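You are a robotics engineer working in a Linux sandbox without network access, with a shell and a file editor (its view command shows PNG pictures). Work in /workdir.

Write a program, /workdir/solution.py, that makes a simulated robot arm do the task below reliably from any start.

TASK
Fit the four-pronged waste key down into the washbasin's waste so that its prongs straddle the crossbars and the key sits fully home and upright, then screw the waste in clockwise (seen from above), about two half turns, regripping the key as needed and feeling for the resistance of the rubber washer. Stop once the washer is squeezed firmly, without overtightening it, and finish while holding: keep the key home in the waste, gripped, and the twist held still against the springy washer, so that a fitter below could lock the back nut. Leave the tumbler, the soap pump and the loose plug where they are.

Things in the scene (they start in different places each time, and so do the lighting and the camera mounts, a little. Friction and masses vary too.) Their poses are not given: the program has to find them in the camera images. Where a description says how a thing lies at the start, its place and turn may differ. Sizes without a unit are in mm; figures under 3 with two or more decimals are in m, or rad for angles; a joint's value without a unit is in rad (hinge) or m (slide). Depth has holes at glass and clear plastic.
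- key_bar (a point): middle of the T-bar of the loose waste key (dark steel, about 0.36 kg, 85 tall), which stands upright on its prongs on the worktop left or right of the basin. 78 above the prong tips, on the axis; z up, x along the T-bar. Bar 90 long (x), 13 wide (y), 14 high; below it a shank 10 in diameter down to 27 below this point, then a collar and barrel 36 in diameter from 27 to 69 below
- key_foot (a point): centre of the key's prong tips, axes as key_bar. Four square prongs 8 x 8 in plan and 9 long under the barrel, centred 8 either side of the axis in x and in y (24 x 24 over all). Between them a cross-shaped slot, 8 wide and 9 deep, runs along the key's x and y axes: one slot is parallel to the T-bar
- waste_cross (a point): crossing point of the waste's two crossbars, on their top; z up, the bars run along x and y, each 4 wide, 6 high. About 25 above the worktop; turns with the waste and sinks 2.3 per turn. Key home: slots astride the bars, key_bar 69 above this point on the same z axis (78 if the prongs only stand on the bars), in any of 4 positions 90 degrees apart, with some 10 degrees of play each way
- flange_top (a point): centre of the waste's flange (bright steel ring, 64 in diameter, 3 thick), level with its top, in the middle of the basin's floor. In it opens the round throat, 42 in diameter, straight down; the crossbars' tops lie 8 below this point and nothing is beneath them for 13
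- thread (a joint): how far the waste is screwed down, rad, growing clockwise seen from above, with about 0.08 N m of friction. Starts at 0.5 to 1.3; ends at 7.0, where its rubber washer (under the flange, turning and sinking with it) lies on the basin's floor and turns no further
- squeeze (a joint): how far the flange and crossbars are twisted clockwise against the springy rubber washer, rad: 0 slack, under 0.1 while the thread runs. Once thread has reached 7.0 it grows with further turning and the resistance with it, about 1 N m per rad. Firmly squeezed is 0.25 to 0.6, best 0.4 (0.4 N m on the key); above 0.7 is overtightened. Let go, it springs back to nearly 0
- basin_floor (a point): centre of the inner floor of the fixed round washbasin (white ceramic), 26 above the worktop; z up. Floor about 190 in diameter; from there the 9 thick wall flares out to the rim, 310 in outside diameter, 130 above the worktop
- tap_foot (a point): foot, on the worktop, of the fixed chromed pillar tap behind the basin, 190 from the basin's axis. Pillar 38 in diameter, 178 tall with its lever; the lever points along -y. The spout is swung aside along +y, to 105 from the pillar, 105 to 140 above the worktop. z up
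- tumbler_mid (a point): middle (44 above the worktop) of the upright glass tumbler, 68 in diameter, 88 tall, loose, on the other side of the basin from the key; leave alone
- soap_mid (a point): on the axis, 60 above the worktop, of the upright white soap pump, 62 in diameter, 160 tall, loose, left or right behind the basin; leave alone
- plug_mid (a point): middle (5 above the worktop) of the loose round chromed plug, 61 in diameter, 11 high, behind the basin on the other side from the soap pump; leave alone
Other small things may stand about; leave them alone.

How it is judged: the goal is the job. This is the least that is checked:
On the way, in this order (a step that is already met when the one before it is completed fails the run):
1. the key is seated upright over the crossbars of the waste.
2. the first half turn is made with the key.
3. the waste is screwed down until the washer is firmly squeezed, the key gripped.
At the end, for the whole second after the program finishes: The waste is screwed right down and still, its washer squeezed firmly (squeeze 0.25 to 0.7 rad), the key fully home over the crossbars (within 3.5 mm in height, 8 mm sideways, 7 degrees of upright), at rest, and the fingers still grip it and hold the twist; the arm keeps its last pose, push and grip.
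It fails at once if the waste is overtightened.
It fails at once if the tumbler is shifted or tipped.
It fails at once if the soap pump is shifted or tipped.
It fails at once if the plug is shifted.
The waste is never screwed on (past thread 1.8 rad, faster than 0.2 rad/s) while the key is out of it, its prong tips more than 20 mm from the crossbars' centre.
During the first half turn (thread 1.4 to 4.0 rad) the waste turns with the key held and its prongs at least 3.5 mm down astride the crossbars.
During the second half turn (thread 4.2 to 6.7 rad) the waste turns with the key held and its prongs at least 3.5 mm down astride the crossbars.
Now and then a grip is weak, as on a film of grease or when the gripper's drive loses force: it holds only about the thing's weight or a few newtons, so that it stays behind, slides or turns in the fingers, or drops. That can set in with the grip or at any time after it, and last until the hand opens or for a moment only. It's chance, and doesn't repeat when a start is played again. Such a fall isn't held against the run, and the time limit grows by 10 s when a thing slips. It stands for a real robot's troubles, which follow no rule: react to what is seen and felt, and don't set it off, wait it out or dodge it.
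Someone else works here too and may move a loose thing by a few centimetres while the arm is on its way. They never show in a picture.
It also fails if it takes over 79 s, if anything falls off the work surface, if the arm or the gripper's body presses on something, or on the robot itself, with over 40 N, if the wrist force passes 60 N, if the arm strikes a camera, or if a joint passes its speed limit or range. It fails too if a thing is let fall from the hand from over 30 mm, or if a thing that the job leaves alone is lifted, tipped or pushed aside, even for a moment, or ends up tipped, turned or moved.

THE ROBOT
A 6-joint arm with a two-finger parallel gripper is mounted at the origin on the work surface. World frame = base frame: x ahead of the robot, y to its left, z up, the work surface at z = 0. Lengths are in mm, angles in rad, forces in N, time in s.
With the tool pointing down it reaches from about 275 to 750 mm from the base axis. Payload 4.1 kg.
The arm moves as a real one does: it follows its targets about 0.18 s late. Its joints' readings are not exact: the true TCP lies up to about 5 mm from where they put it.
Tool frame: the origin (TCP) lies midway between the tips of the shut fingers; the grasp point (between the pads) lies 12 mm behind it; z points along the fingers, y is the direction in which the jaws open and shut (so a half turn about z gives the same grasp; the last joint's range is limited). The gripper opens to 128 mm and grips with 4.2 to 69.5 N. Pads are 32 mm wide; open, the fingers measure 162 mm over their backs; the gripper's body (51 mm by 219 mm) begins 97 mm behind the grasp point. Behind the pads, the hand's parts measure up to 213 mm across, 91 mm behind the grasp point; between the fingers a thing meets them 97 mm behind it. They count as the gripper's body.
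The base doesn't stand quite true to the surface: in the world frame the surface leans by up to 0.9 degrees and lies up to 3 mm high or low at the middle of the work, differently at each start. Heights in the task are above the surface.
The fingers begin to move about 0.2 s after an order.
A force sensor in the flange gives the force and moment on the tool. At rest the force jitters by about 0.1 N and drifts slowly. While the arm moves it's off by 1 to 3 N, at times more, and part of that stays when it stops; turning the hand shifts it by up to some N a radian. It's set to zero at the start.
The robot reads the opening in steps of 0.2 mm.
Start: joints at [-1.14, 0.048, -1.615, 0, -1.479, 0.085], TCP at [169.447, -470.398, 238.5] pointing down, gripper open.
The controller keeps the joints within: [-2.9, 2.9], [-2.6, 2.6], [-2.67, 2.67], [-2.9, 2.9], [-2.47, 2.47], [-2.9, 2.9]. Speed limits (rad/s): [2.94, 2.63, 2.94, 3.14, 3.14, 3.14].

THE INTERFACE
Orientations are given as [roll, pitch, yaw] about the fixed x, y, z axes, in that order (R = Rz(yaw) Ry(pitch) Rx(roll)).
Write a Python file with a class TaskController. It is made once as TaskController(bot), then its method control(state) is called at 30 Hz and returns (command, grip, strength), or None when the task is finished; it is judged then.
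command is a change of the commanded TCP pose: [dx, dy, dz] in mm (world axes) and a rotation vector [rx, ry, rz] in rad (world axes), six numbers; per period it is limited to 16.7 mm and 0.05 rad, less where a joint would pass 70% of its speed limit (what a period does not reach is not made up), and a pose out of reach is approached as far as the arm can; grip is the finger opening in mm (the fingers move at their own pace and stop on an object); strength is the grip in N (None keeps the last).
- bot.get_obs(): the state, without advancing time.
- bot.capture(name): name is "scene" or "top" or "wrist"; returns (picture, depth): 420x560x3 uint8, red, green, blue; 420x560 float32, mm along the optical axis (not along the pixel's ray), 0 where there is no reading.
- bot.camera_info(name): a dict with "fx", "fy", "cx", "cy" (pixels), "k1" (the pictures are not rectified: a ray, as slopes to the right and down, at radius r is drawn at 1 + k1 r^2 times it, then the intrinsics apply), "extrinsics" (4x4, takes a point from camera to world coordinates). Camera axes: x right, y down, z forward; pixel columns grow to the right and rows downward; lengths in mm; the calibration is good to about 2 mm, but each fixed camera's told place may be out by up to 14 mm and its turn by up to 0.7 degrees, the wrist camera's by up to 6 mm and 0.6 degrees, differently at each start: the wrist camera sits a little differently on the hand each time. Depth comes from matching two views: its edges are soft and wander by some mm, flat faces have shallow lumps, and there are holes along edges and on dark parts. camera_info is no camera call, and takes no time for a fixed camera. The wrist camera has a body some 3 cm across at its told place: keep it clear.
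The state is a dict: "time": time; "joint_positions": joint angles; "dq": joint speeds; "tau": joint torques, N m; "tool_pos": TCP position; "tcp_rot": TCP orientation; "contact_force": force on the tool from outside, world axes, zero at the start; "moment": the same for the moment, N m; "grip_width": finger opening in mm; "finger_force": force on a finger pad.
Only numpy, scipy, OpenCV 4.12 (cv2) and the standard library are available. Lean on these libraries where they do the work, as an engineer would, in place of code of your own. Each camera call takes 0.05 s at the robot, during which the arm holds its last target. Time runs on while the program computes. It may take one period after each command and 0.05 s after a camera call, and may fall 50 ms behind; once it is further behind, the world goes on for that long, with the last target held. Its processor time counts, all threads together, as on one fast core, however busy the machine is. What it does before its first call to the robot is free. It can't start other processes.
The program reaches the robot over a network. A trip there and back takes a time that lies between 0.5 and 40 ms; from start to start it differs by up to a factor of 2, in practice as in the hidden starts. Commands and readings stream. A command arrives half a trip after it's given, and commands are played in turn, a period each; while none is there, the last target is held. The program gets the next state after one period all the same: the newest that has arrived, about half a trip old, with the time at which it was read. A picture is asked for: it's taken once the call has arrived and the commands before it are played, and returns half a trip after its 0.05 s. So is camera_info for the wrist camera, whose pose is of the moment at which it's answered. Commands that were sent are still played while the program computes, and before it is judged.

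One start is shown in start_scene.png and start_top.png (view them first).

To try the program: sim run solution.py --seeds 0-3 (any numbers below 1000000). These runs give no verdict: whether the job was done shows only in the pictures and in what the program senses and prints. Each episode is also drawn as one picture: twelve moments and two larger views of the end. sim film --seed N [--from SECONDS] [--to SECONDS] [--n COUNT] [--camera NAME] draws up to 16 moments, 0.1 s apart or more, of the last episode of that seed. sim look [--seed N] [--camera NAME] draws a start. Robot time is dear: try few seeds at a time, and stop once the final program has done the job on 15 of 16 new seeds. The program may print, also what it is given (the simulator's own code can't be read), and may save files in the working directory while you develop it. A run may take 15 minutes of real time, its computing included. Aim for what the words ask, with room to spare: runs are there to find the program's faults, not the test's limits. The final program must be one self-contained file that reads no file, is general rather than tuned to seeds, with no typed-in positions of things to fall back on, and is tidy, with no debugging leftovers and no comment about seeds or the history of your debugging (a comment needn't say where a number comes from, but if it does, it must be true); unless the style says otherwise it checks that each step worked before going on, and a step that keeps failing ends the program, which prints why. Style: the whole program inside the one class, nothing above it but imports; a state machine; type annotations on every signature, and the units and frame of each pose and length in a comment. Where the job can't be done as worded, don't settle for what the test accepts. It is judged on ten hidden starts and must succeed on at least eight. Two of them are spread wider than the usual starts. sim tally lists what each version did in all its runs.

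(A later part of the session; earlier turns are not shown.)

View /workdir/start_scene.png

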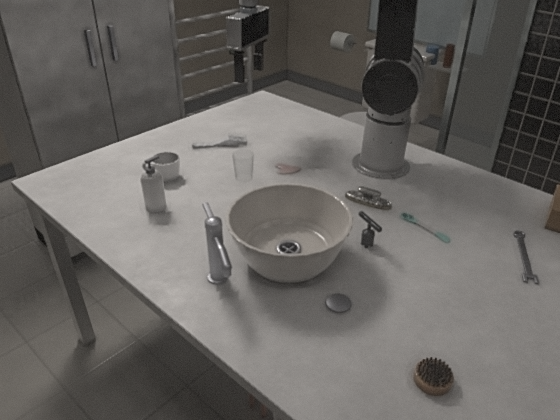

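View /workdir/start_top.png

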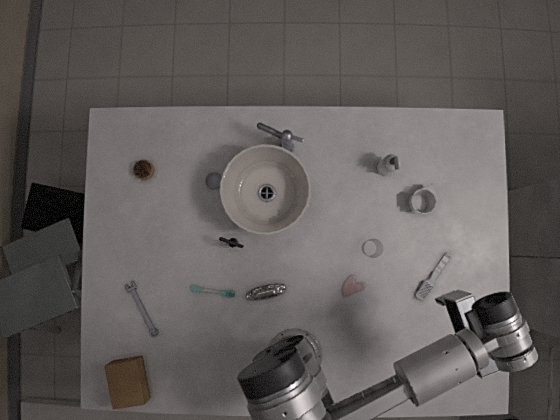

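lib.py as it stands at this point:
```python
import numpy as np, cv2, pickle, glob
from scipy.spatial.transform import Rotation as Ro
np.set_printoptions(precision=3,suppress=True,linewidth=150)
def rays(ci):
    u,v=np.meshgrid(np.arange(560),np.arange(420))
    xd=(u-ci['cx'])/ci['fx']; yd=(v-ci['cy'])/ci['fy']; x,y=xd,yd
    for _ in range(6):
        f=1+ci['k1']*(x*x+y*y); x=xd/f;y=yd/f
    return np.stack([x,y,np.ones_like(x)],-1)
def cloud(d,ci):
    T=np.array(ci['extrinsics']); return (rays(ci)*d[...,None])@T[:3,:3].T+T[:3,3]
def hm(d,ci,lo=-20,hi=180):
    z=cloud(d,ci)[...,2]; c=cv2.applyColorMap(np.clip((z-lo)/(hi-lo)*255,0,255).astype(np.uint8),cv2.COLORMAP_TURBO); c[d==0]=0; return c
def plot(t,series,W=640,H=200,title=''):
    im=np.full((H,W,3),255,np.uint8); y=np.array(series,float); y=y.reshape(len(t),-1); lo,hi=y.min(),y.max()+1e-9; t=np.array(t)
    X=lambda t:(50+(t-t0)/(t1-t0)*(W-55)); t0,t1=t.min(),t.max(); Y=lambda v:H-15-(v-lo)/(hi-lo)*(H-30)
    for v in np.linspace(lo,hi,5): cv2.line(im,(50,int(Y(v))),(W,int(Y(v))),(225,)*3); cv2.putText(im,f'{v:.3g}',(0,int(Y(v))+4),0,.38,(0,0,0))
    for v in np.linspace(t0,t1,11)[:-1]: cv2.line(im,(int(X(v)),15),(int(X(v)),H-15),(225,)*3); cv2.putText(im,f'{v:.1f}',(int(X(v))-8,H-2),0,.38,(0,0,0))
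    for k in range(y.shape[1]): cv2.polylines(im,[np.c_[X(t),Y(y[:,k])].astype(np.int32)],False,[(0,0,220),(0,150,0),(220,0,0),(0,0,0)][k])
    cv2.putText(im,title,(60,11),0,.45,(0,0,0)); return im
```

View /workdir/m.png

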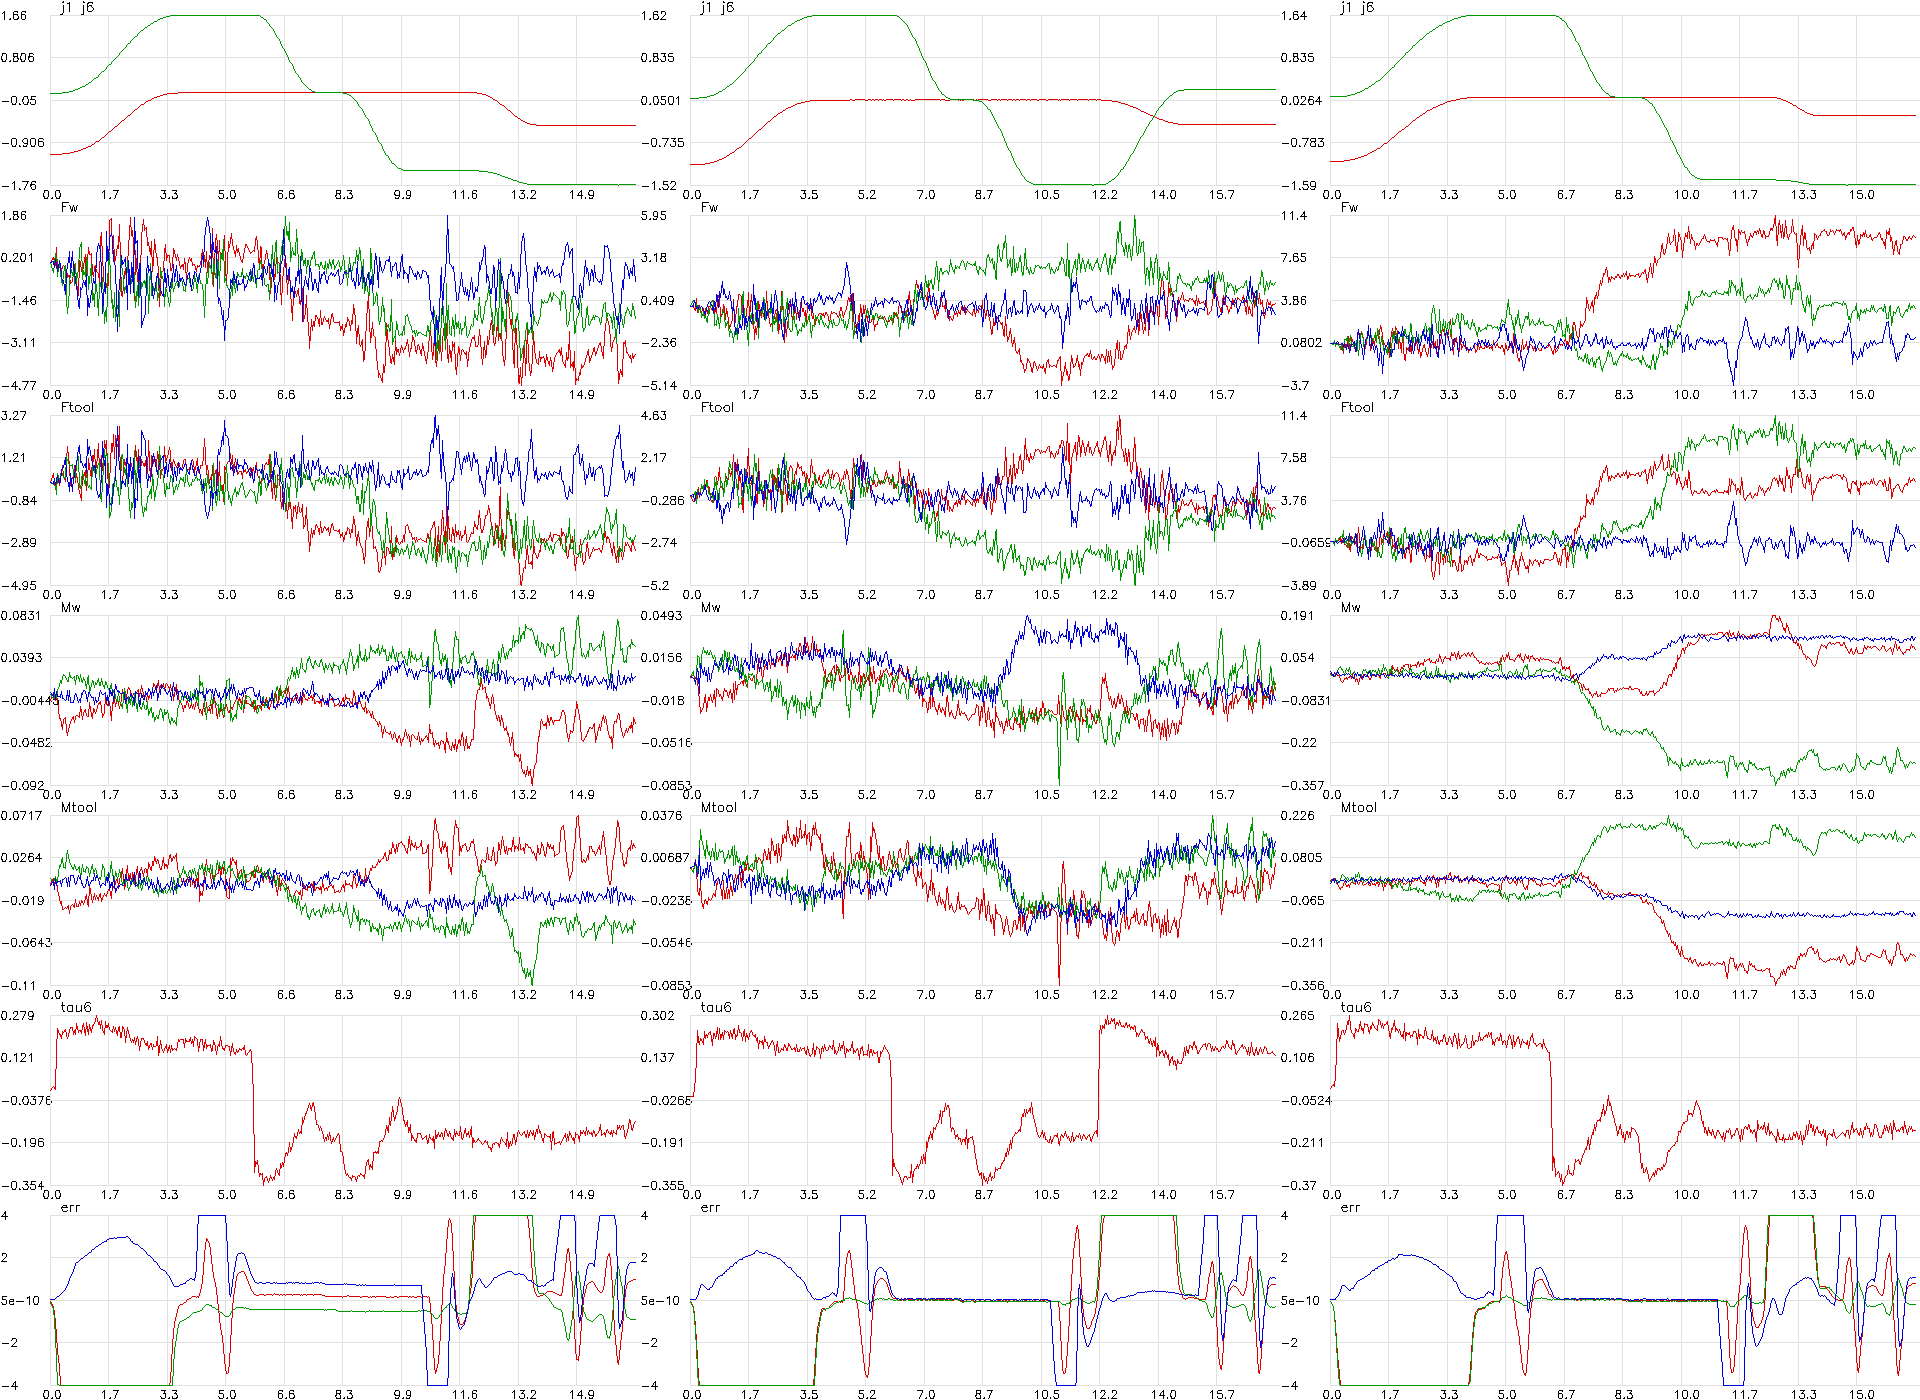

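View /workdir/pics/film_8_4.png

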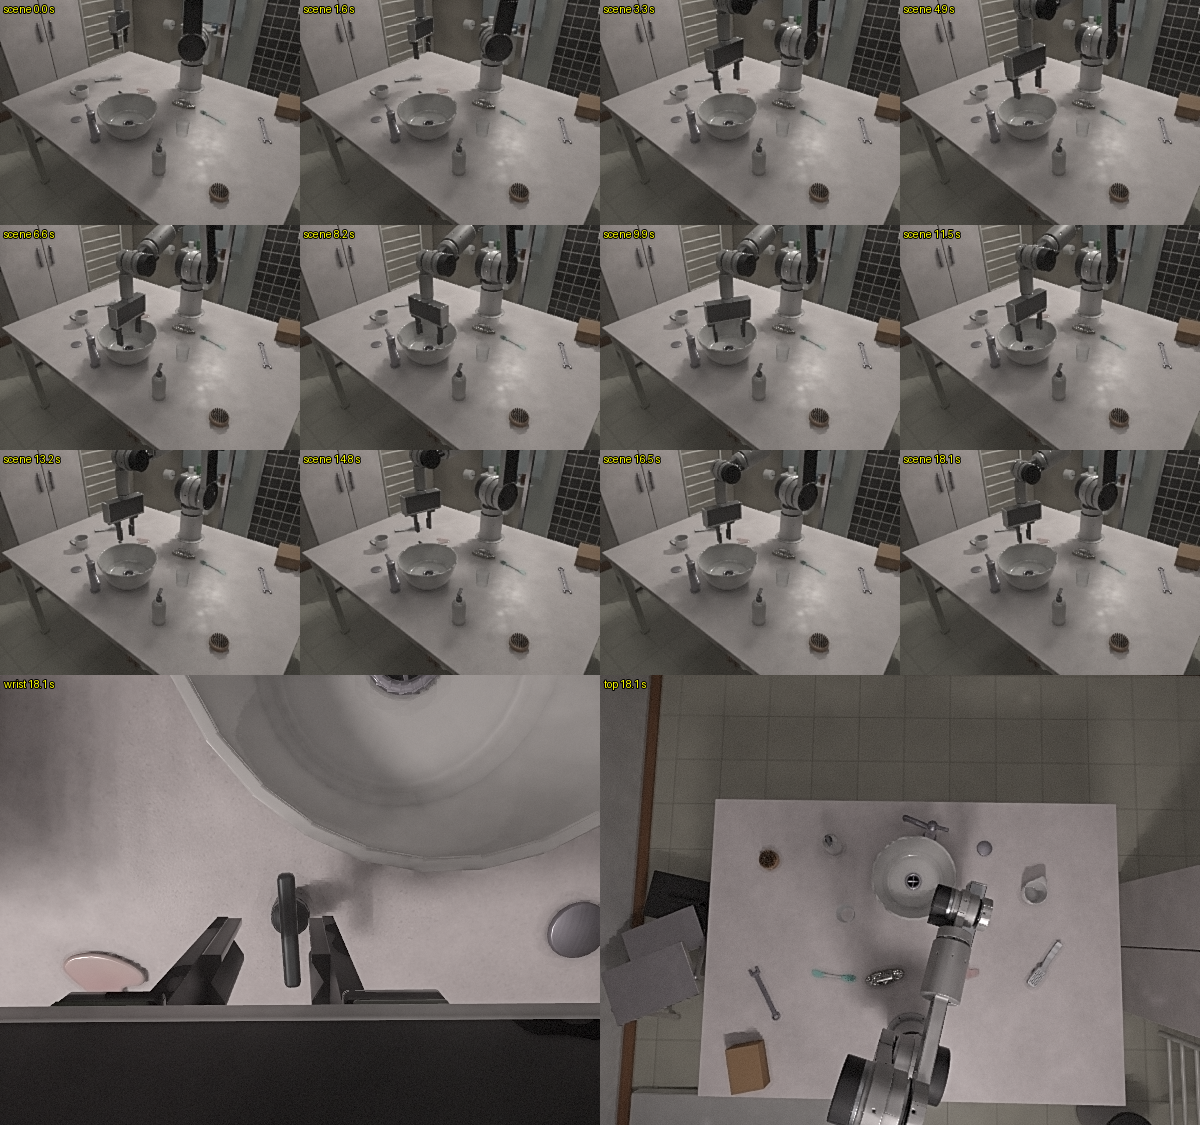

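```bash
cd /workdir; python3 -c "
from lib import *
for f in sorted(glob.glob('d/p_*')):
    L=pickle.load(open(f,'rb'))['log']; g=lambda k:np.array([s[k] for s,c in L]); t=g('time'); m=(t>6)&(t<10.4)
    R=Ro.from_euler('xyz',g('tcp_rot')).inv(); y=g('tcp_rot')[m,2]
    for nm,W in (('tool',np.c_[R.apply(g('contact_force')),R.apply(g('moment'))]),('world',np.c_[g('contact_force'),g('moment')])):
      for b,A in (('h1',np.c_[y*0+1,np.cos(y),np.sin(y)]),('h2',np.c_[y*0+1,np.cos(y),np.sin(y),np.cos(2*y),np.sin(2*y)]),('lin',np.c_[y*0+1,y])):
        c=np.linalg.lstsq(A,W[m],rcond=None)[0]; print(nm,b,(A@c-W[m]).std(0))
"
```

```text
tool h1 [0.487 0.513 0.415 0.005 0.005 0.006]
tool h2 [0.463 0.482 0.41  0.004 0.005 0.006]
tool lin [0.702 0.78  0.436 0.011 0.008 0.008]
world h1 [0.494 0.488 0.415 0.004 0.005 0.006]
world h2 [0.49  0.472 0.41  0.004 0.005 0.006]
world lin [0.595 0.754 0.436 0.008 0.009 0.008]
tool h1 [0.485 0.497 0.531 0.006 0.005 0.007]
tool h2 [0.473 0.468 0.515 0.006 0.004 0.006]
tool lin [0.918 0.561 0.533 0.009 0.01  0.015]
world h1 [0.471 0.507 0.531 0.005 0.005 0.007]
world h2 [0.419 0.507 0.515 0.005 0.005 0.006]
world lin [0.851 0.882 0.533 0.008 0.008 0.015]
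tool h1 [0.501 0.553 0.501 0.009 0.009 0.006]
tool h2 [0.491 0.531 0.444 0.009 0.009 0.006]
tool lin [1.731 1.481 0.507 0.04  0.05  0.008]
world h1 [0.508 0.528 0.501 0.01  0.008 0.006]
world h2 [0.507 0.502 0.444 0.009 0.008 0.006]
world lin [0.786 1.695 0.507 0.051 0.018 0.008]
```

```bash
cd /workdir; cat > solution.py <<'E'
from typing import Any, Callable, Generator, Optional

import cv2
import numpy as np
from scipy import ndimage, optimize
from scipy.spatial.transform import Rotation


class TaskController:
    """Fits the waste key into the basin's waste and screws the waste down onto its washer.

    A state machine. Each state is a generator that yields once per control period and returns
    the name of the next state:

        survey -> measure_waste -> find_key -> grip_key -> carry -> seat -> turn -> hold -> done
                                                                   regrip <-'

    Units are mm, rad, s, N and N m. Positions are in the world frame unless a comment says
    otherwise. A "pose" is the TCP's [x, y, z (mm), yaw (rad)] in the world frame with the tool
    pointing down; its yaw is not wrapped, and falls as the hand turns clockwise.
    """

    Steps = Generator[None, None, Any]  # an action that lasts some control periods
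    State = Generator[None, None, str]  # the same, returning the next state's name

    PERIOD = 1 / 30  # s
    # How often a state may be entered before the program gives up.
    TRIES = {"survey": 3, "measure_waste": 2, "find_key": 7, "grip_key": 6, "carry": 4,
             "seat": 4, "turn": 12, "regrip": 7, "hold": 8}

    # Sizes of the things, mm.
    RIM_HEIGHT = 130.0  # above the worktop
    RIM_RADIUS = 155.0  # outside, from the basin's axis
    CROSS_BELOW_FLANGE = 8.0
    KEY_HEIGHT = 85.0  # prong tips to the T-bar's top
    PRONG_LENGTH = 9.0
    BAR_LENGTH = 90.0
    BAR_WIDTH = 13.0
    SINK_PER_RAD = 2.3 / (2 * np.pi)  # mm per rad of thread

    # The hand.
    GRIP_DEPTH = 24.0  # mm, fingertips below the T-bar's top
    OPEN_WIDE = 128.0  # mm, lets the fingers swing round the T-bar
    OPEN_NARROW = 50.0  # mm
    STRENGTH = 60.0  # N
    PRONG_LEVER = 0.26  # m, along the tool from the force sensor to the held key's prongs
    WRIST_RANGE = 2.78  # rad, the part of the last joint's range that is used
    SHOULDER_OFFSET = 42.4  # mm, the TCP's distance from the plane in which the arm bends

    # The screw.
    FREE_TURN = 5.3  # rad of turning within which the washer cannot have landed
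    MAX_TURN = 9.0  # rad of turning by which it must have
    FIRM_TORQUE = 0.43  # N m

    def __init__(self, bot: Any) -> None:
        self.bot = bot
        self.obs: dict = {}
        self.target = np.zeros(4)  # pose wanted in this period
        self.sent: Optional[np.ndarray] = None  # pose commanded so far
        self.opening = self.OPEN_WIDE  # mm
        self.basin = np.zeros(2)  # basin's axis as the top camera sees it, world xy, mm
        self.waste = np.zeros(3)  # waste_cross before any turning, world, mm
        self.cross_yaw = 0.0  # direction of a crossbar, world, rad
        self.key = np.zeros(4)  # middle of the T-bar's top [x, y, z, yaw], world, mm and rad
        self.camera_error = np.zeros(2)  # wrist camera's sideways error, tool-yaw frame, mm
        self.bias_model = np.zeros((5, 6))  # force sensor's bias, by harmonics of the yaw
        self.held_width = self.BAR_WIDTH  # opening read on the T-bar, mm
        self.held_depth = self.GRIP_DEPTH  # TCP below the held T-bar's top, mm
        self.home_z = 0.0  # TCP's world z with the key home before any turning, mm
        self.turned = 0.0  # clockwise turn given to the seated key so far, rad
        self.entries = dict.fromkeys(self.TRIES, 0)
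        self.trouble = ""
        self.state = "survey"
        self.steps = self._survey()

    def control(self, state: dict) -> Optional[tuple[np.ndarray, float, float]]:
        """Runs the state machine for one period."""
        self.obs = state
        if self.sent is None:
            self.target = np.append(state["tool_pos"], state["tcp_rot"][2])
            self.sent = self.target.copy()
        while True:
            try:
                next(self.steps)
                break
            except StopIteration as finished:
                if not self._enter(finished.value):
                    return None
        change = self.target - self.sent
        self.sent = self.target.copy()
        return np.array([*change[:3], 0.0, 0.0, change[3]]), self.opening, self.STRENGTH

    def _enter(self, name: str) -> bool:
        """Switches to a state; False if the program ends instead."""
        if name == "done":
            print(f"Done: key home, holding {self._torque():.2f} N m against the washer.")
            return False
        if name == "failed" or self.entries[name] >= self.TRIES[name]:
            print(f"Giving up in '{self.state}': {self.trouble}.")
            return False
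        self.entries[name] += 1
        self.state = name
        self.steps = getattr(self, "_" + name)()
        return True

    def _setback(self, why: str, next_state: str) -> str:
        """Reports a step that did not work and passes on the state that deals with it."""
        self.trouble = why
        print(f"{self.obs['time']:.1f} s, {self.state}: {why}")
        return next_state

    # ---------------------------------------------------------------- states

    def _survey(self) -> State:
        """Finds the basin and the key roughly with the top camera."""
        yield
        grey, points = self._top_view()
        basin = self._basin_from_above(points)
        if basin is None:
            return self._setback("the top camera shows no basin", "survey")
        self.basin = basin
        key = self._key_from_above(grey, points)
        if key is None:
            return self._setback("the top camera shows no key", "survey")
        self.key = key
        return "measure_waste"

    def _measure_waste(self) -> State:
        """Turns the empty hand over the waste and looks at it from three sides.

        The camera's error turns with the hand while the waste stays put, which tells the two
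        apart. The same sweep shows how the force sensor's bias depends on the yaw.
        """
        yaws = self._neutral_yaw(self.basin) + np.array([-2.4, 0.0, 2.4])
        yield from self._move([*self.basin, 200.0, yaws[0]], [*self.basin, 95.0, yaws[0]],
                              speed=400.0)
        sightings, readings = [], []
        for yaw in yaws:
            for _ in self._move_and_rest([*self.basin, 95.0, yaw]):
                readings.append([self._pose()[3], *self._raw_wrench()])
                yield
            cross = self._see_cross()
            if cross is None:
                return self._setback("the crossbars are not to be seen", "measure_waste")
            sightings.append(cross)
        seen, readings = np.array(sightings), np.array(readings)[10:]
        system = np.vstack([np.hstack([np.eye(2), self._turn_2d(yaw)]) for yaw in yaws])
        solution = np.linalg.lstsq(system, seen[:, :2].ravel(), rcond=None)[0]
        if np.abs(system @ solution - seen[:, :2].ravel()).max() > 1.5:
            return self._setback("the views of the crossbars disagree", "measure_waste")
        self.waste = np.append(solution[:2], seen[:, 2].mean())
        self.camera_error += solution[2:]
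        self.cross_yaw = np.angle(np.exp(4j * seen[:, 3]).sum()) / 4
        self.bias_model = np.linalg.lstsq(self._harmonics(readings[:, 0]), readings[:, 1:],
                                          rcond=None)[0]
        return "find_key"

    def _find_key(self) -> State:
        """Goes over the key and measures it with the wrist camera."""
        self.opening = self.OPEN_NARROW
        yaw = self._grip_yaw(self.key)
        yield from self._travel([*self.key[:2], self.key[2] + 70.0, yaw])
        key = self._see_bar()
        if key is None:
            return self._setback("no upright key under the hand", "failed")
        self.key = key
        return "grip_key"

    def _grip_key(self) -> State:
        """Lines up over the T-bar, checks that it is still there, and grips it."""
        yaw = self._grip_yaw(self.key, self.target[3])
        yield from self._move_and_rest([*self.key[:2], self.key[2] + 35.0, yaw])
        key = self._see_bar()
        if key is None:
            return self._setback("lost sight of the key", "find_key")
        shift = np.linalg.norm(key[:2] - self.key[:2])  # mm
        self.key = key
        if shift > 5.0:
            return self._setback("the key has been moved", "grip_key")
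        yaw = self._grip_yaw(key, yaw)
        yield from self._move_and_rest([*key[:2], key[2] - self.GRIP_DEPTH, yaw], speed=90.0)
        yield from self._trim(key[:2])
        if not (yield from self._close()):
            yield from self._release(self.OPEN_NARROW)
            return self._setback("the fingers did not close on the T-bar", "find_key")
        self.held_depth = key[2] - self._pose()[2]
        return "carry"

    def _carry(self) -> State:
        """Lifts the key over the rim and brings its prongs to just above the flange."""
        first = self._neutral_yaw(self.waste) + self.WRIST_RANGE  # most anticlockwise yaw, rad
        yaw = first - (first - self.cross_yaw) % (np.pi / 2)
        hang = self.KEY_HEIGHT - self.held_depth  # prong tips below the TCP, mm
        high = self.waste[2] + self.RIM_HEIGHT + hang - 5.0  # TCP's world z, mm
        start = self.target.copy()
        yield from self._move_and_rest([*start[:2], high, start[3]], [*self.waste[:2], high, yaw],
                                       [*self.waste[:2], self.waste[2] + hang + 14.0, yaw])
        if not self._holding():
            return self._setback("the key slipped from the fingers", "failed")
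        return "seat"

    def _seat(self) -> State:
        """Lowers the key by feel until it is home, trying round about if it stands on the bars."""
        standing = self.waste[2] + self.KEY_HEIGHT - self.held_depth  # TCP's world z, mm
        home = standing - self.PRONG_LENGTH  # TCP's world z, mm
        # Offsets along and across the T-bar, mm.
        for offset in ((0, 0), (2, 0), (-2, 0), (0, 2), (0, -2), (4, 0), (-4, 0),
                       (2.5, 2.5), (-2.5, 2.5), (-2.5, -2.5), (2.5, -2.5)):
            yield from self._trim(self.waste[:2] + self._turn_2d(self.target[3]) @ offset)
            touched = yield from self._touch_down(home - 5.0)
            if not touched or not self._holding():
                return self._setback("the key is no longer in the fingers", "failed")
            if self._pose()[2] < home + 3.5:
                self.home_z = self._pose()[2]
                return "turn"
            yield from self._move_and_rest(self.target + [0.0, 0.0, 3.0, 0.0])
        return self._setback("the prongs do not go down between the crossbars", "failed")

    def _turn(self) -> State:
        """Screws the waste in until the washer is firm or the hand has to take a new grip."""
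        start = self._pose()[3] + self.turned  # yaw at which nothing would have been turned, rad
        last = self._neutral_yaw(self.waste) - self.WRIST_RANGE  # yaw at the stroke's end, rad
        if self.turned < np.pi / 2:
            last = max(last, self.target[3] - np.pi - 0.4)
        speed = 0.0  # clockwise, rad/s
        while self.target[3] > last + 0.01:
            self.turned = start - self._pose()[3]
            torque = self._torque()
            if not self._holding():
                return self._setback("the key turns in the fingers", "regrip")
            if self.turned > self.MAX_TURN:
                return self._setback("the washer never resists", "failed")
            if torque > self.FIRM_TORQUE - 0.02:
                return "hold"
            wanted = 0.9 if self.turned < self.FREE_TURN else 0.5
            speed = min(wanted, speed + 0.06, 0.05 + 4.0 * (self.target[3] - last),
                        wanted * (self.FIRM_TORQUE - torque) / 0.27)
            self.target[3] -= speed * self.PERIOD
            self._comply()
            yield
        return "regrip"

    def _regrip(self) -> State:
        """Lets go of the seated key, swings the open hand back and grips the T-bar again."""
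        yield from self._wait(0.2)
        unwind = 0.04 + max(self._torque() - 0.08, 0.0)  # rad
        yield from self._move(self.target + [0.0, 0.0, 0.0, unwind])
        self.turned -= unwind
        yield from self._release(self.OPEN_WIDE)
        first = self._neutral_yaw(self.waste) + self.WRIST_RANGE  # most anticlockwise yaw, rad
        yaw = first - (first - self.target[3]) % np.pi
        z = self.home_z - self.SINK_PER_RAD * self.turned  # TCP's world z, mm
        yield from self._move_and_rest([*self.waste[:2], z, yaw])
        self._see_bar()
        if not (yield from self._close()):
            return self._setback("the fingers did not close on the T-bar", "regrip")
        return "turn"

    def _hold(self) -> State:
        """Keeps still and checks that grip and twist last."""
        for _ in range(20):
            if not self._holding():
                return self._setback("the key turns in the fingers", "regrip")
            yield
        if self._torque() < self.FIRM_TORQUE - 0.08:
            return self._setback("the resistance gave way", "turn")
        return "done"

    # ---------------------------------------------------------------- motion

    def _wait(self, seconds: float) -> Steps:
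        """Keeps the target."""
        for _ in range(round(seconds / self.PERIOD)):
            yield

    def _move(self, *poses: Any, speed: float = 300.0) -> Steps:
        """Moves the target through the poses, rounding the corners; speed is the peak, mm/s."""
        start = self.target.copy()
        legs = np.diff(np.vstack([start, *poses]), axis=0)
        lengths = np.linalg.norm(legs[:, :3], axis=1)  # mm
        spans = np.max([np.pi / 2 * lengths / speed, 0.15 + np.sqrt(lengths) / 16,
                        0.15 + np.pi / 2 * np.abs(legs[:, 3]) / 1.45], axis=0)  # s
        overlaps = 0.3 * np.minimum(spans[:-1], spans[1:])  # s
        begins = np.append(0.0, np.cumsum(spans[:-1] - overlaps))  # s
        for step in range(int((begins[-1] + spans[-1]) / self.PERIOD) + 1):
            shares = np.clip(((step + 1) * self.PERIOD - begins) / spans, 0.0, 1.0)
            self.target = start + (1 - np.cos(np.pi * shares)) / 2 @ legs
            yield

    def _move_and_rest(self, *poses: Any, speed: float = 300.0) -> Steps:
        """Moves through the poses and lets the arm catch up; speed in mm/s."""
        yield from self._move(*poses, speed=speed)
        yield from self._wait(0.4)

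    def _travel(self, pose: Any) -> Steps:
        """Takes the empty hand to a pose, passing above the basin's rim."""
        high = max(self.RIM_HEIGHT + 45.0, pose[2])  # TCP's world z, mm
        yield from self._move_and_rest([*self.target[:2], high, self.target[3]],
                                       [*pose[:2], high, pose[3]], pose, speed=400.0)

    def _trim(self, place: np.ndarray) -> Steps:
        """Takes out what is left between the TCP and a place (world xy, mm)."""
        yield from self._move(self.target + [*(place - self._pose()[:2]), 0.0, 0.0])

    def _touch_down(self, lowest: float) -> Steps:
        """Sinks until the key bears on something (True) or the TCP is at lowest (world z, mm)."""
        free = []
        for _ in range(6):
            free.append(self._wrench()[2])
            yield
        while self._pose()[2] > lowest:
            if self._wrench()[2] - np.mean(free) > 4.0:
                self.target[2] = self._pose()[2] - 0.5
                yield from self._wait(0.3)
                return True
            self.target[2] -= 12.0 * self.PERIOD
            self._give_way()
            yield
        return False

    def _give_way(self) -> None:
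        """Moves the target with the sideways force on the prongs, read from the moments."""
        moment = self._wrench()[3:]
        force = np.array([-moment[1], moment[0]]) / self.PRONG_LEVER  # world xy, N
        self.target[:2] += np.clip(0.3 * force, -4.0, 4.0) * self.PERIOD

    def _comply(self) -> None:
        """Keeps the seated key centred and lightly pressed home."""
        self._give_way()
        self.target[2] += np.clip(0.15 * (self._wrench()[2] - 2.0), -1.0, 4.0) * self.PERIOD

    def _close(self) -> Steps:
        """Shuts the fingers; True if they come to rest on something as wide as the T-bar."""
        self.opening = 0.0
        widths = []
        while len(widths) < 12 or (np.ptp(widths[-5:]) > 0.3 and len(widths) < 90):
            widths.append(self.obs["grip_width"])
            yield
        self.held_width = widths[-1]
        return abs(self.held_width - self.BAR_WIDTH) < 2.5

    def _release(self, opening: float) -> Steps:
        """Opens the fingers to an opening (mm) and waits for them."""
        self.opening = opening
        for _ in range(90):
            if self.obs["grip_width"] > 0.8 * opening:
                return
            yield

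    # ---------------------------------------------------------------- feeling

    def _pose(self) -> np.ndarray:
        """The pose as the joints read it."""
        yaw = self._nearest(self.obs["tcp_rot"][2], self.target[3], 2 * np.pi)
        return np.append(self.obs["tool_pos"], yaw)

    def _raw_wrench(self) -> np.ndarray:
        """Force (N) and moment (N m) as the sensor reads them, world axes."""
        return np.append(self.obs["contact_force"], self.obs["moment"])

    def _wrench(self) -> np.ndarray:
        """Force (N) and moment (N m) on the tool less the sensor's bias, world axes."""
        return self._raw_wrench() - self._harmonics(self._pose()[3]) @ self.bias_model

    def _torque(self) -> float:
        """The waste's resistance to clockwise turning, N m."""
        return float(self._wrench()[5])

    def _holding(self) -> bool:
        """Whether the T-bar still lies flat between the pads."""
        return abs(self.obs["grip_width"] - self.held_width) < 1.5

    # ---------------------------------------------------------------- geometry

    @staticmethod
    def _nearest(angle: float, near: float, period: float) -> float:
        """The angle, give or take whole periods, that is closest to near; all in rad."""
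        return near + (angle - near + period / 2) % period - period / 2

    @staticmethod
    def _turn_2d(yaw: float) -> np.ndarray:
        """The matrix that turns xy vectors by yaw (rad)."""
        return np.array([[np.cos(yaw), -np.sin(yaw)], [np.sin(yaw), np.cos(yaw)]])

    @staticmethod
    def _harmonics(yaw: Any) -> np.ndarray:
        """The terms of the bias model at one or many yaws (rad)."""
        return np.stack([np.ones_like(yaw), np.cos(yaw), np.sin(yaw),
                         np.cos(2 * yaw), np.sin(2 * yaw)], axis=-1)

    def _neutral_yaw(self, place: np.ndarray) -> float:
        """The yaw (rad) at which the last joint is at zero over a place (world xy, mm)."""
        return np.arctan2(place[1], place[0]) + np.arcsin(self.SHOULDER_OFFSET
                                                          / np.hypot(place[0], place[1]))

    def _grip_yaw(self, key: np.ndarray, near: Optional[float] = None) -> float:
        """A reachable yaw (rad) for gripping the T-bar, close to near if that is given."""
        neutral = self._neutral_yaw(key)
        slack = self.WRIST_RANGE - np.pi / 2
        near = neutral + slack - 0.3 if near is None else near
        yaw = self._nearest(key[3], near, np.pi)
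        return yaw if abs(yaw - neutral) < self.WRIST_RANGE else self._nearest(yaw, neutral, np.pi)

    # ---------------------------------------------------------------- seeing

    def _view(self, name: str) -> tuple[np.ndarray, np.ndarray, dict]:
        """A grey picture, its pixels' points (world, mm; NaN without depth) and the camera."""
        picture, depth = self.bot.capture(name)
        camera = dict(self.bot.camera_info(name))
        mount = camera["extrinsics"] = np.array(camera["extrinsics"], float)
        if name == "wrist":
            mount[:2, 3] -= self._turn_2d(self._pose()[3]) @ self.camera_error
        rows, columns = np.indices(depth.shape, np.float32)
        x, y = (columns - camera["cx"]) / camera["fx"], (rows - camera["cy"]) / camera["fy"]
        drawn, stretch = x * x + y * y, 1.0
        for _ in range(4):
            stretch = 1 + camera["k1"] * drawn / stretch ** 2
        depth = np.where(depth > 0, depth, np.nan)
        points = np.dstack([x / stretch * depth, y / stretch * depth, depth])
        grey = cv2.cvtColor(picture, cv2.COLOR_RGB2GRAY).astype(np.float32)
        return grey, cv2.transform(points, mount[:3]), camera

    @staticmethod
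    def _brightness(grey: np.ndarray, camera: dict, places: np.ndarray, z: float) -> np.ndarray:
        """The picture's values at places (world xy, mm, in the last axis) at world z (mm)."""
        mount = camera["extrinsics"]
        local = (places - mount[:2, 3]) @ mount[:2, :3] + (z - mount[2, 3]) * mount[2, :3]
        x, y = local[..., 0] / local[..., 2], local[..., 1] / local[..., 2]
        stretch = 1 + camera["k1"] * (x * x + y * y)
        pixels = [camera["cy"] + camera["fy"] * y * stretch,
                  camera["cx"] + camera["fx"] * x * stretch]
        return ndimage.map_coordinates(grey, pixels, order=1, mode="nearest")

    @staticmethod
    def _blobs(mask: np.ndarray, least: int) -> list[np.ndarray]:
        """The mask's connected parts of at least so many pixels, largest first."""
        labels, _ = ndimage.label(mask, np.ones((3, 3)))
        sizes = np.bincount(labels.ravel())[1:]
        return [labels == i + 1 for i in np.argsort(-sizes) if sizes[i] >= least]

    def _top_view(self) -> tuple[np.ndarray, np.ndarray]:
        """The top picture and its points: world xy and height above the worktop, mm."""
        grey, points, _ = self._view("top")
        reach = np.hypot(points[..., 0], points[..., 1])  # mm
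        points[(points[..., 0] < 100.0) | (reach < 200.0) | (reach > 850.0)] = np.nan
        flat = points[np.abs(points[..., 2]) < 45.0][::15]
        terms = np.column_stack([flat[:, :2], np.ones(len(flat))])
        plane = np.array([0.0, 0.0, np.median(flat[:, 2])])
        for band in (15.0, 10.0, 6.0):
            near = np.abs(terms @ plane - flat[:, 2]) < band
            plane = np.linalg.lstsq(terms[near], flat[near, 2], rcond=None)[0]
        points[..., 2] -= points[..., :2] @ plane[:2] + plane[2]
        return grey, points

    def _basin_from_above(self, points: np.ndarray) -> Optional[np.ndarray]:
        """The centre (world xy, mm) of the ring that the top of the basin's wall makes."""
        for blob in self._blobs(np.abs(points[..., 2] - self.RIM_HEIGHT + 10.0) < 20.0, 300):
            ring = points[blob][:, :2].astype(float)
            fit = optimize.least_squares(
                lambda centre: np.linalg.norm(ring - centre, axis=1) - self.RIM_RADIUS + 12.0,
                ring.mean(axis=0), loss="cauchy", f_scale=6.0)
            if np.median(np.abs(fit.fun)) < 9.0:
                return fit.x
        return None

    def _key_from_above(self, grey: np.ndarray, points: np.ndarray) -> Optional[np.ndarray]:
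        """The T-bar [x, y, z, yaw] (world, mm and rad), roughly: dark, thin and key-high."""
        height = points[..., 2]
        away = np.linalg.norm(points[..., :2] - self.basin, axis=2)  # mm
        worktop = np.median(grey[np.abs(height) < 8.0])
        best, best_misfit = None, 80.0
        for blob in self._blobs((height > 45.0) & (away > self.RIM_RADIUS + 8.0), 15):
            top = np.percentile(height[blob], 85)
            centre, yaw, length, width = self._outline(points[blob & (height > top - 18.0)])
            misfit = (abs(top - self.KEY_HEIGHT) + abs(length - self.BAR_LENGTH) / 2
                      + abs(width - self.BAR_WIDTH) + 60.0 * np.median(grey[blob]) / worktop)
            if misfit < best_misfit:
                best, best_misfit = np.array([*centre, self.KEY_HEIGHT, yaw]), misfit
        return best

    def _outline(self, points: np.ndarray) -> tuple[np.ndarray, float, float, float]:
        """Centre (world xy, mm), direction (rad), length and width (mm) of points in plan."""
        along = np.linalg.eigh(np.cov(points[:, :2].T))[1][:, 1]
        yaw = np.arctan2(along[1], along[0])
        low, high = np.percentile(points[:, :2] @ self._turn_2d(yaw), [0.5, 99.5], axis=0)
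        return self._turn_2d(yaw) @ (low + high) / 2, yaw, *(high - low)

    def _see_cross(self) -> Optional[np.ndarray]:
        """The waste_cross [x, y, z, yaw] (world, mm and rad) in a wrist picture."""
        grey, points, camera = self._view("wrist")
        near = points[np.linalg.norm(points[..., :2] - self.basin, axis=2) < 75.0]
        if len(near) < 1000:
            return None
        rise = near[:, 2] - np.median(near[:, 2])  # above the basin's floor, mm
        flange = near[(rise > 4.0) & (rise < 12.0)]
        if len(flange) < 300:
            return None
        z = np.median(flange[:, 2]) - self.CROSS_BELOW_FLANGE
        # Samples on one arm of the cross and beside it, in the waste's frame, mm.
        across = np.linspace(-4.0, 4.0, 9)
        arm = np.stack(np.meshgrid(np.arange(5.0, 15.0), across), axis=-1)
        samples = np.array([arm @ self._turn_2d(k * np.pi / 2) for k in range(4)])
        ridge = np.cos(np.pi * across / 4)
        ridge -= ridge.mean()

        def mismatch(guess: np.ndarray) -> float:
            """How unlike bright bars the picture is at guess [x, y (mm), yaw (0.1 rad)]."""
            places = guess[:2] + samples @ self._turn_2d(guess[2] / 10).T
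            values = np.log(self._brightness(grey, camera, places, z) + 10.0)
            return -float(values.mean(axis=(0, 2)) @ ridge)

        centre = self._outline(flange)[0]
        first = min((np.append(centre, yaw) for yaw in np.arange(0.0, 5 * np.pi, 0.7)),
                    key=mismatch)
        fit = optimize.minimize(mismatch, first, method="Nelder-Mead", options={
            "initial_simplex": first + np.eye(4, 3), "xatol": 0.03, "fatol": 0.01})
        return np.array([*fit.x[:2], z, fit.x[2] / 10]) if fit.fun < -0.8 else None

    def _see_bar(self) -> Optional[np.ndarray]:
        """The upright key's T-bar top [x, y, z, yaw] (world, mm and rad) in a wrist picture."""
        grey, points, camera = self._view("wrist")
        level = np.abs(points[..., 2] - self.key[2]) < 16.0
        near = np.linalg.norm(points[..., :2] - self.key[:2], axis=2) < 130.0
        mask = level & near
        for blob in self._blobs(ndimage.binary_closing(mask, iterations=3), 300):
            bar = points[blob & mask]
            top = np.percentile(bar[:, 2], 70)
            centre, yaw, length, width = self._outline(bar[bar[:, 2] > top - 5.0])
            if abs(length - self.BAR_LENGTH) > 12.0 or width > 22.0:
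                continue
            # Depth edges wander, so the ends are taken from the picture.
            along, across = self._turn_2d(yaw).T
            reach = self.BAR_LENGTH / 2 + np.arange(-7.0, 7.01, 0.2)  # from the centre, mm
            ends = []
            for side in (-1, 1):
                places = (centre + side * reach[:, None, None] * along
                          + np.linspace(-3.0, 3.0, 7)[:, None] * across)
                profile = self._brightness(grey, camera, places, top - 3.0).mean(axis=1)
                ends.append(side * reach[ndimage.gaussian_filter1d(profile, 3, order=1).argmax()])
            if abs(ends[1] - ends[0] - self.BAR_LENGTH) < 3.0:
                centre = centre + np.mean(ends) * along
            return np.array([*centre, top, yaw])
        return None
E
cat > devtail.py <<'E'

import pickle
np.set_printoptions(precision=2,suppress=True,linewidth=200)
_B=TaskController
class TaskController(_B):
    def __init__(s,bot):
        super().__init__(bot); s.L=[]; s.V=[]; s.tag=int(bot.camera_info('top')['extrinsics'][0][3]*1000); s.tr=[]
    def control(s,st):
        r=super().control(st)
        s.L.append((st,s.target.copy(),s._wrench(),s.state,s._pose()))
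        if r is None or len(s.L)%600==0: pickle.dump({'L':s.L,'V':s.V,'waste':s.waste,'basin':s.basin},open(f'd/r_{s.tag}.pkl','wb'))
        if r is None: print('tag',s.tag,' '.join(s.tr),'turned %.2f'%s.turned,'endoff',s._pose()[:3]-[*s.waste[:2],s.home_z-s.SINK_PER_RAD*s.turned],s._wrench())
        return r
    def _enter(s,n):
        s.tr.append(f"{n}@{s.obs['time']:.1f}")
        if s.state=='seat': print('seat dz %.2f'%(s._pose()[2]-(s.waste[2]+76-s.held_depth)),s._pose()[:2]-s.waste[:2],'cam',s.camera_error,'waste',s.waste,'w',s.held_width)
        return super()._enter(n)
    def _view(s,n):
        r=super()._view(n); s.V.append((s.obs['time'],n,s.state,r[0].astype(np.uint8),r[1].astype(np.float32),r[2],s._pose())); return r
    def _see_bar(s,*a):
        r=super()._see_bar(*a)
        if VERB: print('bar',r)
        return r
    def _see_cross(s):
        r=super()._see_cross()
        if VERB: print('cross',r)
        return r
E
cat > go.sh <<'E'
(cat solution.py; echo "VERB=${V:-0}"; cat devtail.py $X) > dev.py; sim run dev.py --seeds $1 | grep -v "drawn, pic"
E
cat > pl.py <<'E'
from lib import *
import sys
cols=[]
for a in sys.argv[1:]:
    tag,t0,t1=a.split(':'); o=pickle.load(open(f'd/r_{tag}.pkl','rb')); L=[l for l in o['L'] if float(t0)<l[0]['time']<float(t1)]
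    g=lambda k:np.array([l[0][k] for l in L]); t=g('time'); W=np.array([l[2] for l in L]); P=np.array([l[4] for l in L]); T=np.array([l[1] for l in L])
    cols.append(np.vstack([plot(t,np.c_[P[:,3],T[:,3]],title='yaw'),plot(t,np.c_[P[:,2],T[:,2]],title='z'),plot(t,np.clip(np.c_[P[:,:2]-o['waste'][:2],T[:,:2]-o['waste'][:2]],-6,6),title='xy'),plot(t,W[:,:3],title='F'),plot(t,W[:,3:5],title='Mxy'),plot(t,W[:,5],title='Mz'),plot(t,np.clip(g('grip_width'),8,20),title='width',H=130),plot(t,g('finger_force'),title='ff',H=130)]))
cv2.imwrite('m.png',np.hstack(cols))
E
V=1 sh go.sh 2-4
```

```text
seed 2: ran (6.93 s)
  peaks (forces smoothed over 0.04 s; joint_speed as a share of its limit): {'wrist_N': 2.08, 'joint_speed': 0.52}
  printed:
    cross None
    3.6 s, measure_waste: the crossbars are not to be seen
    cross None
    5.6 s, measure_waste: the crossbars are not to be seen
    Giving up in 'measure_waste': the crossbars are not to be seen.
    tag 401203 measure_waste@0.0 measure_waste@3.6 measure_waste@5.6 turned 0.00 endoff [550.55 -14.52  95.92] [-2.92 -1.41  0.46  0.01 -0.02  0.05]
seed 3: ran (6.82 s, 0.05 s of it while the program computed)
  peaks (forces smoothed over 0.04 s; joint_speed as a share of its limit): {'wrist_N': 2.08, 'joint_speed': 0.57}; upsets: ['key was moved 25 mm at 0.9 s']
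  printed:
    cross None
    3.4 s, measure_waste: the crossbars are not to be seen
    cross None
    5.5 s, measure_waste: the crossbars are not to be seen
    Giving up in 'measure_waste': the crossbars are not to be seen.
    tag 394561 measure_waste@0.0 measure_waste@3.4 measure_waste@5.5 turned 0.00 endoff [448.29  -0.77  96.64] [ 0.55 -1.79 -0.67 -0.02 -0.01  0.02]
seed 4: ran (7.11 s)
  peaks (forces smoothed over 0.04 s; joint_speed as a share of its limit): {'wrist_N': 2.05, 'joint_speed': 0.49}
  printed:
    cross None
    3.7 s, measure_waste: the crossbars are not to be seen
    cross None
    5.7 s, measure_waste: the crossbars are not to be seen
    Giving up in 'measure_waste': the crossbars are not to be seen.
    tag 402901 measure_waste@0.0 measure_waste@3.7 measure_waste@5.7 turned 0.00 endoff [589.87   2.1   95.89] [ 0.15  5.36 -0.29  0.16 -0.    0.01]
3 run
```

```bash
cd /workdir; python3 -c "
from lib import *
for f in sorted(glob.glob('d/r_*')):
    o=pickle.load(open(f,'rb')); P=o['V'][1][4]; n=P[np.linalg.norm(P[...,:2]-o['basin'],axis=2)<75]; r=n[:,2]-np.median(n[:,2]); print(np.median(n[:,2]),np.histogram(r,np.arange(-4,13))[0])
"
```

```text
222.0303 [1134 1178 1198 1243 1226 1197 1191 1219 1326 1260 1370 1424 1373 1543 1554 1539]
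216.49384 [ 730 1074 1119 1084 1127 1157 1221 1174 1158 1207 1229 1331 1309 1448 1462 1526]
221.5799 [1156 1104 1248 1219 1244 1258 1319 1400 1403 1479 1556 1571 1598 1623 1760 1856]
```

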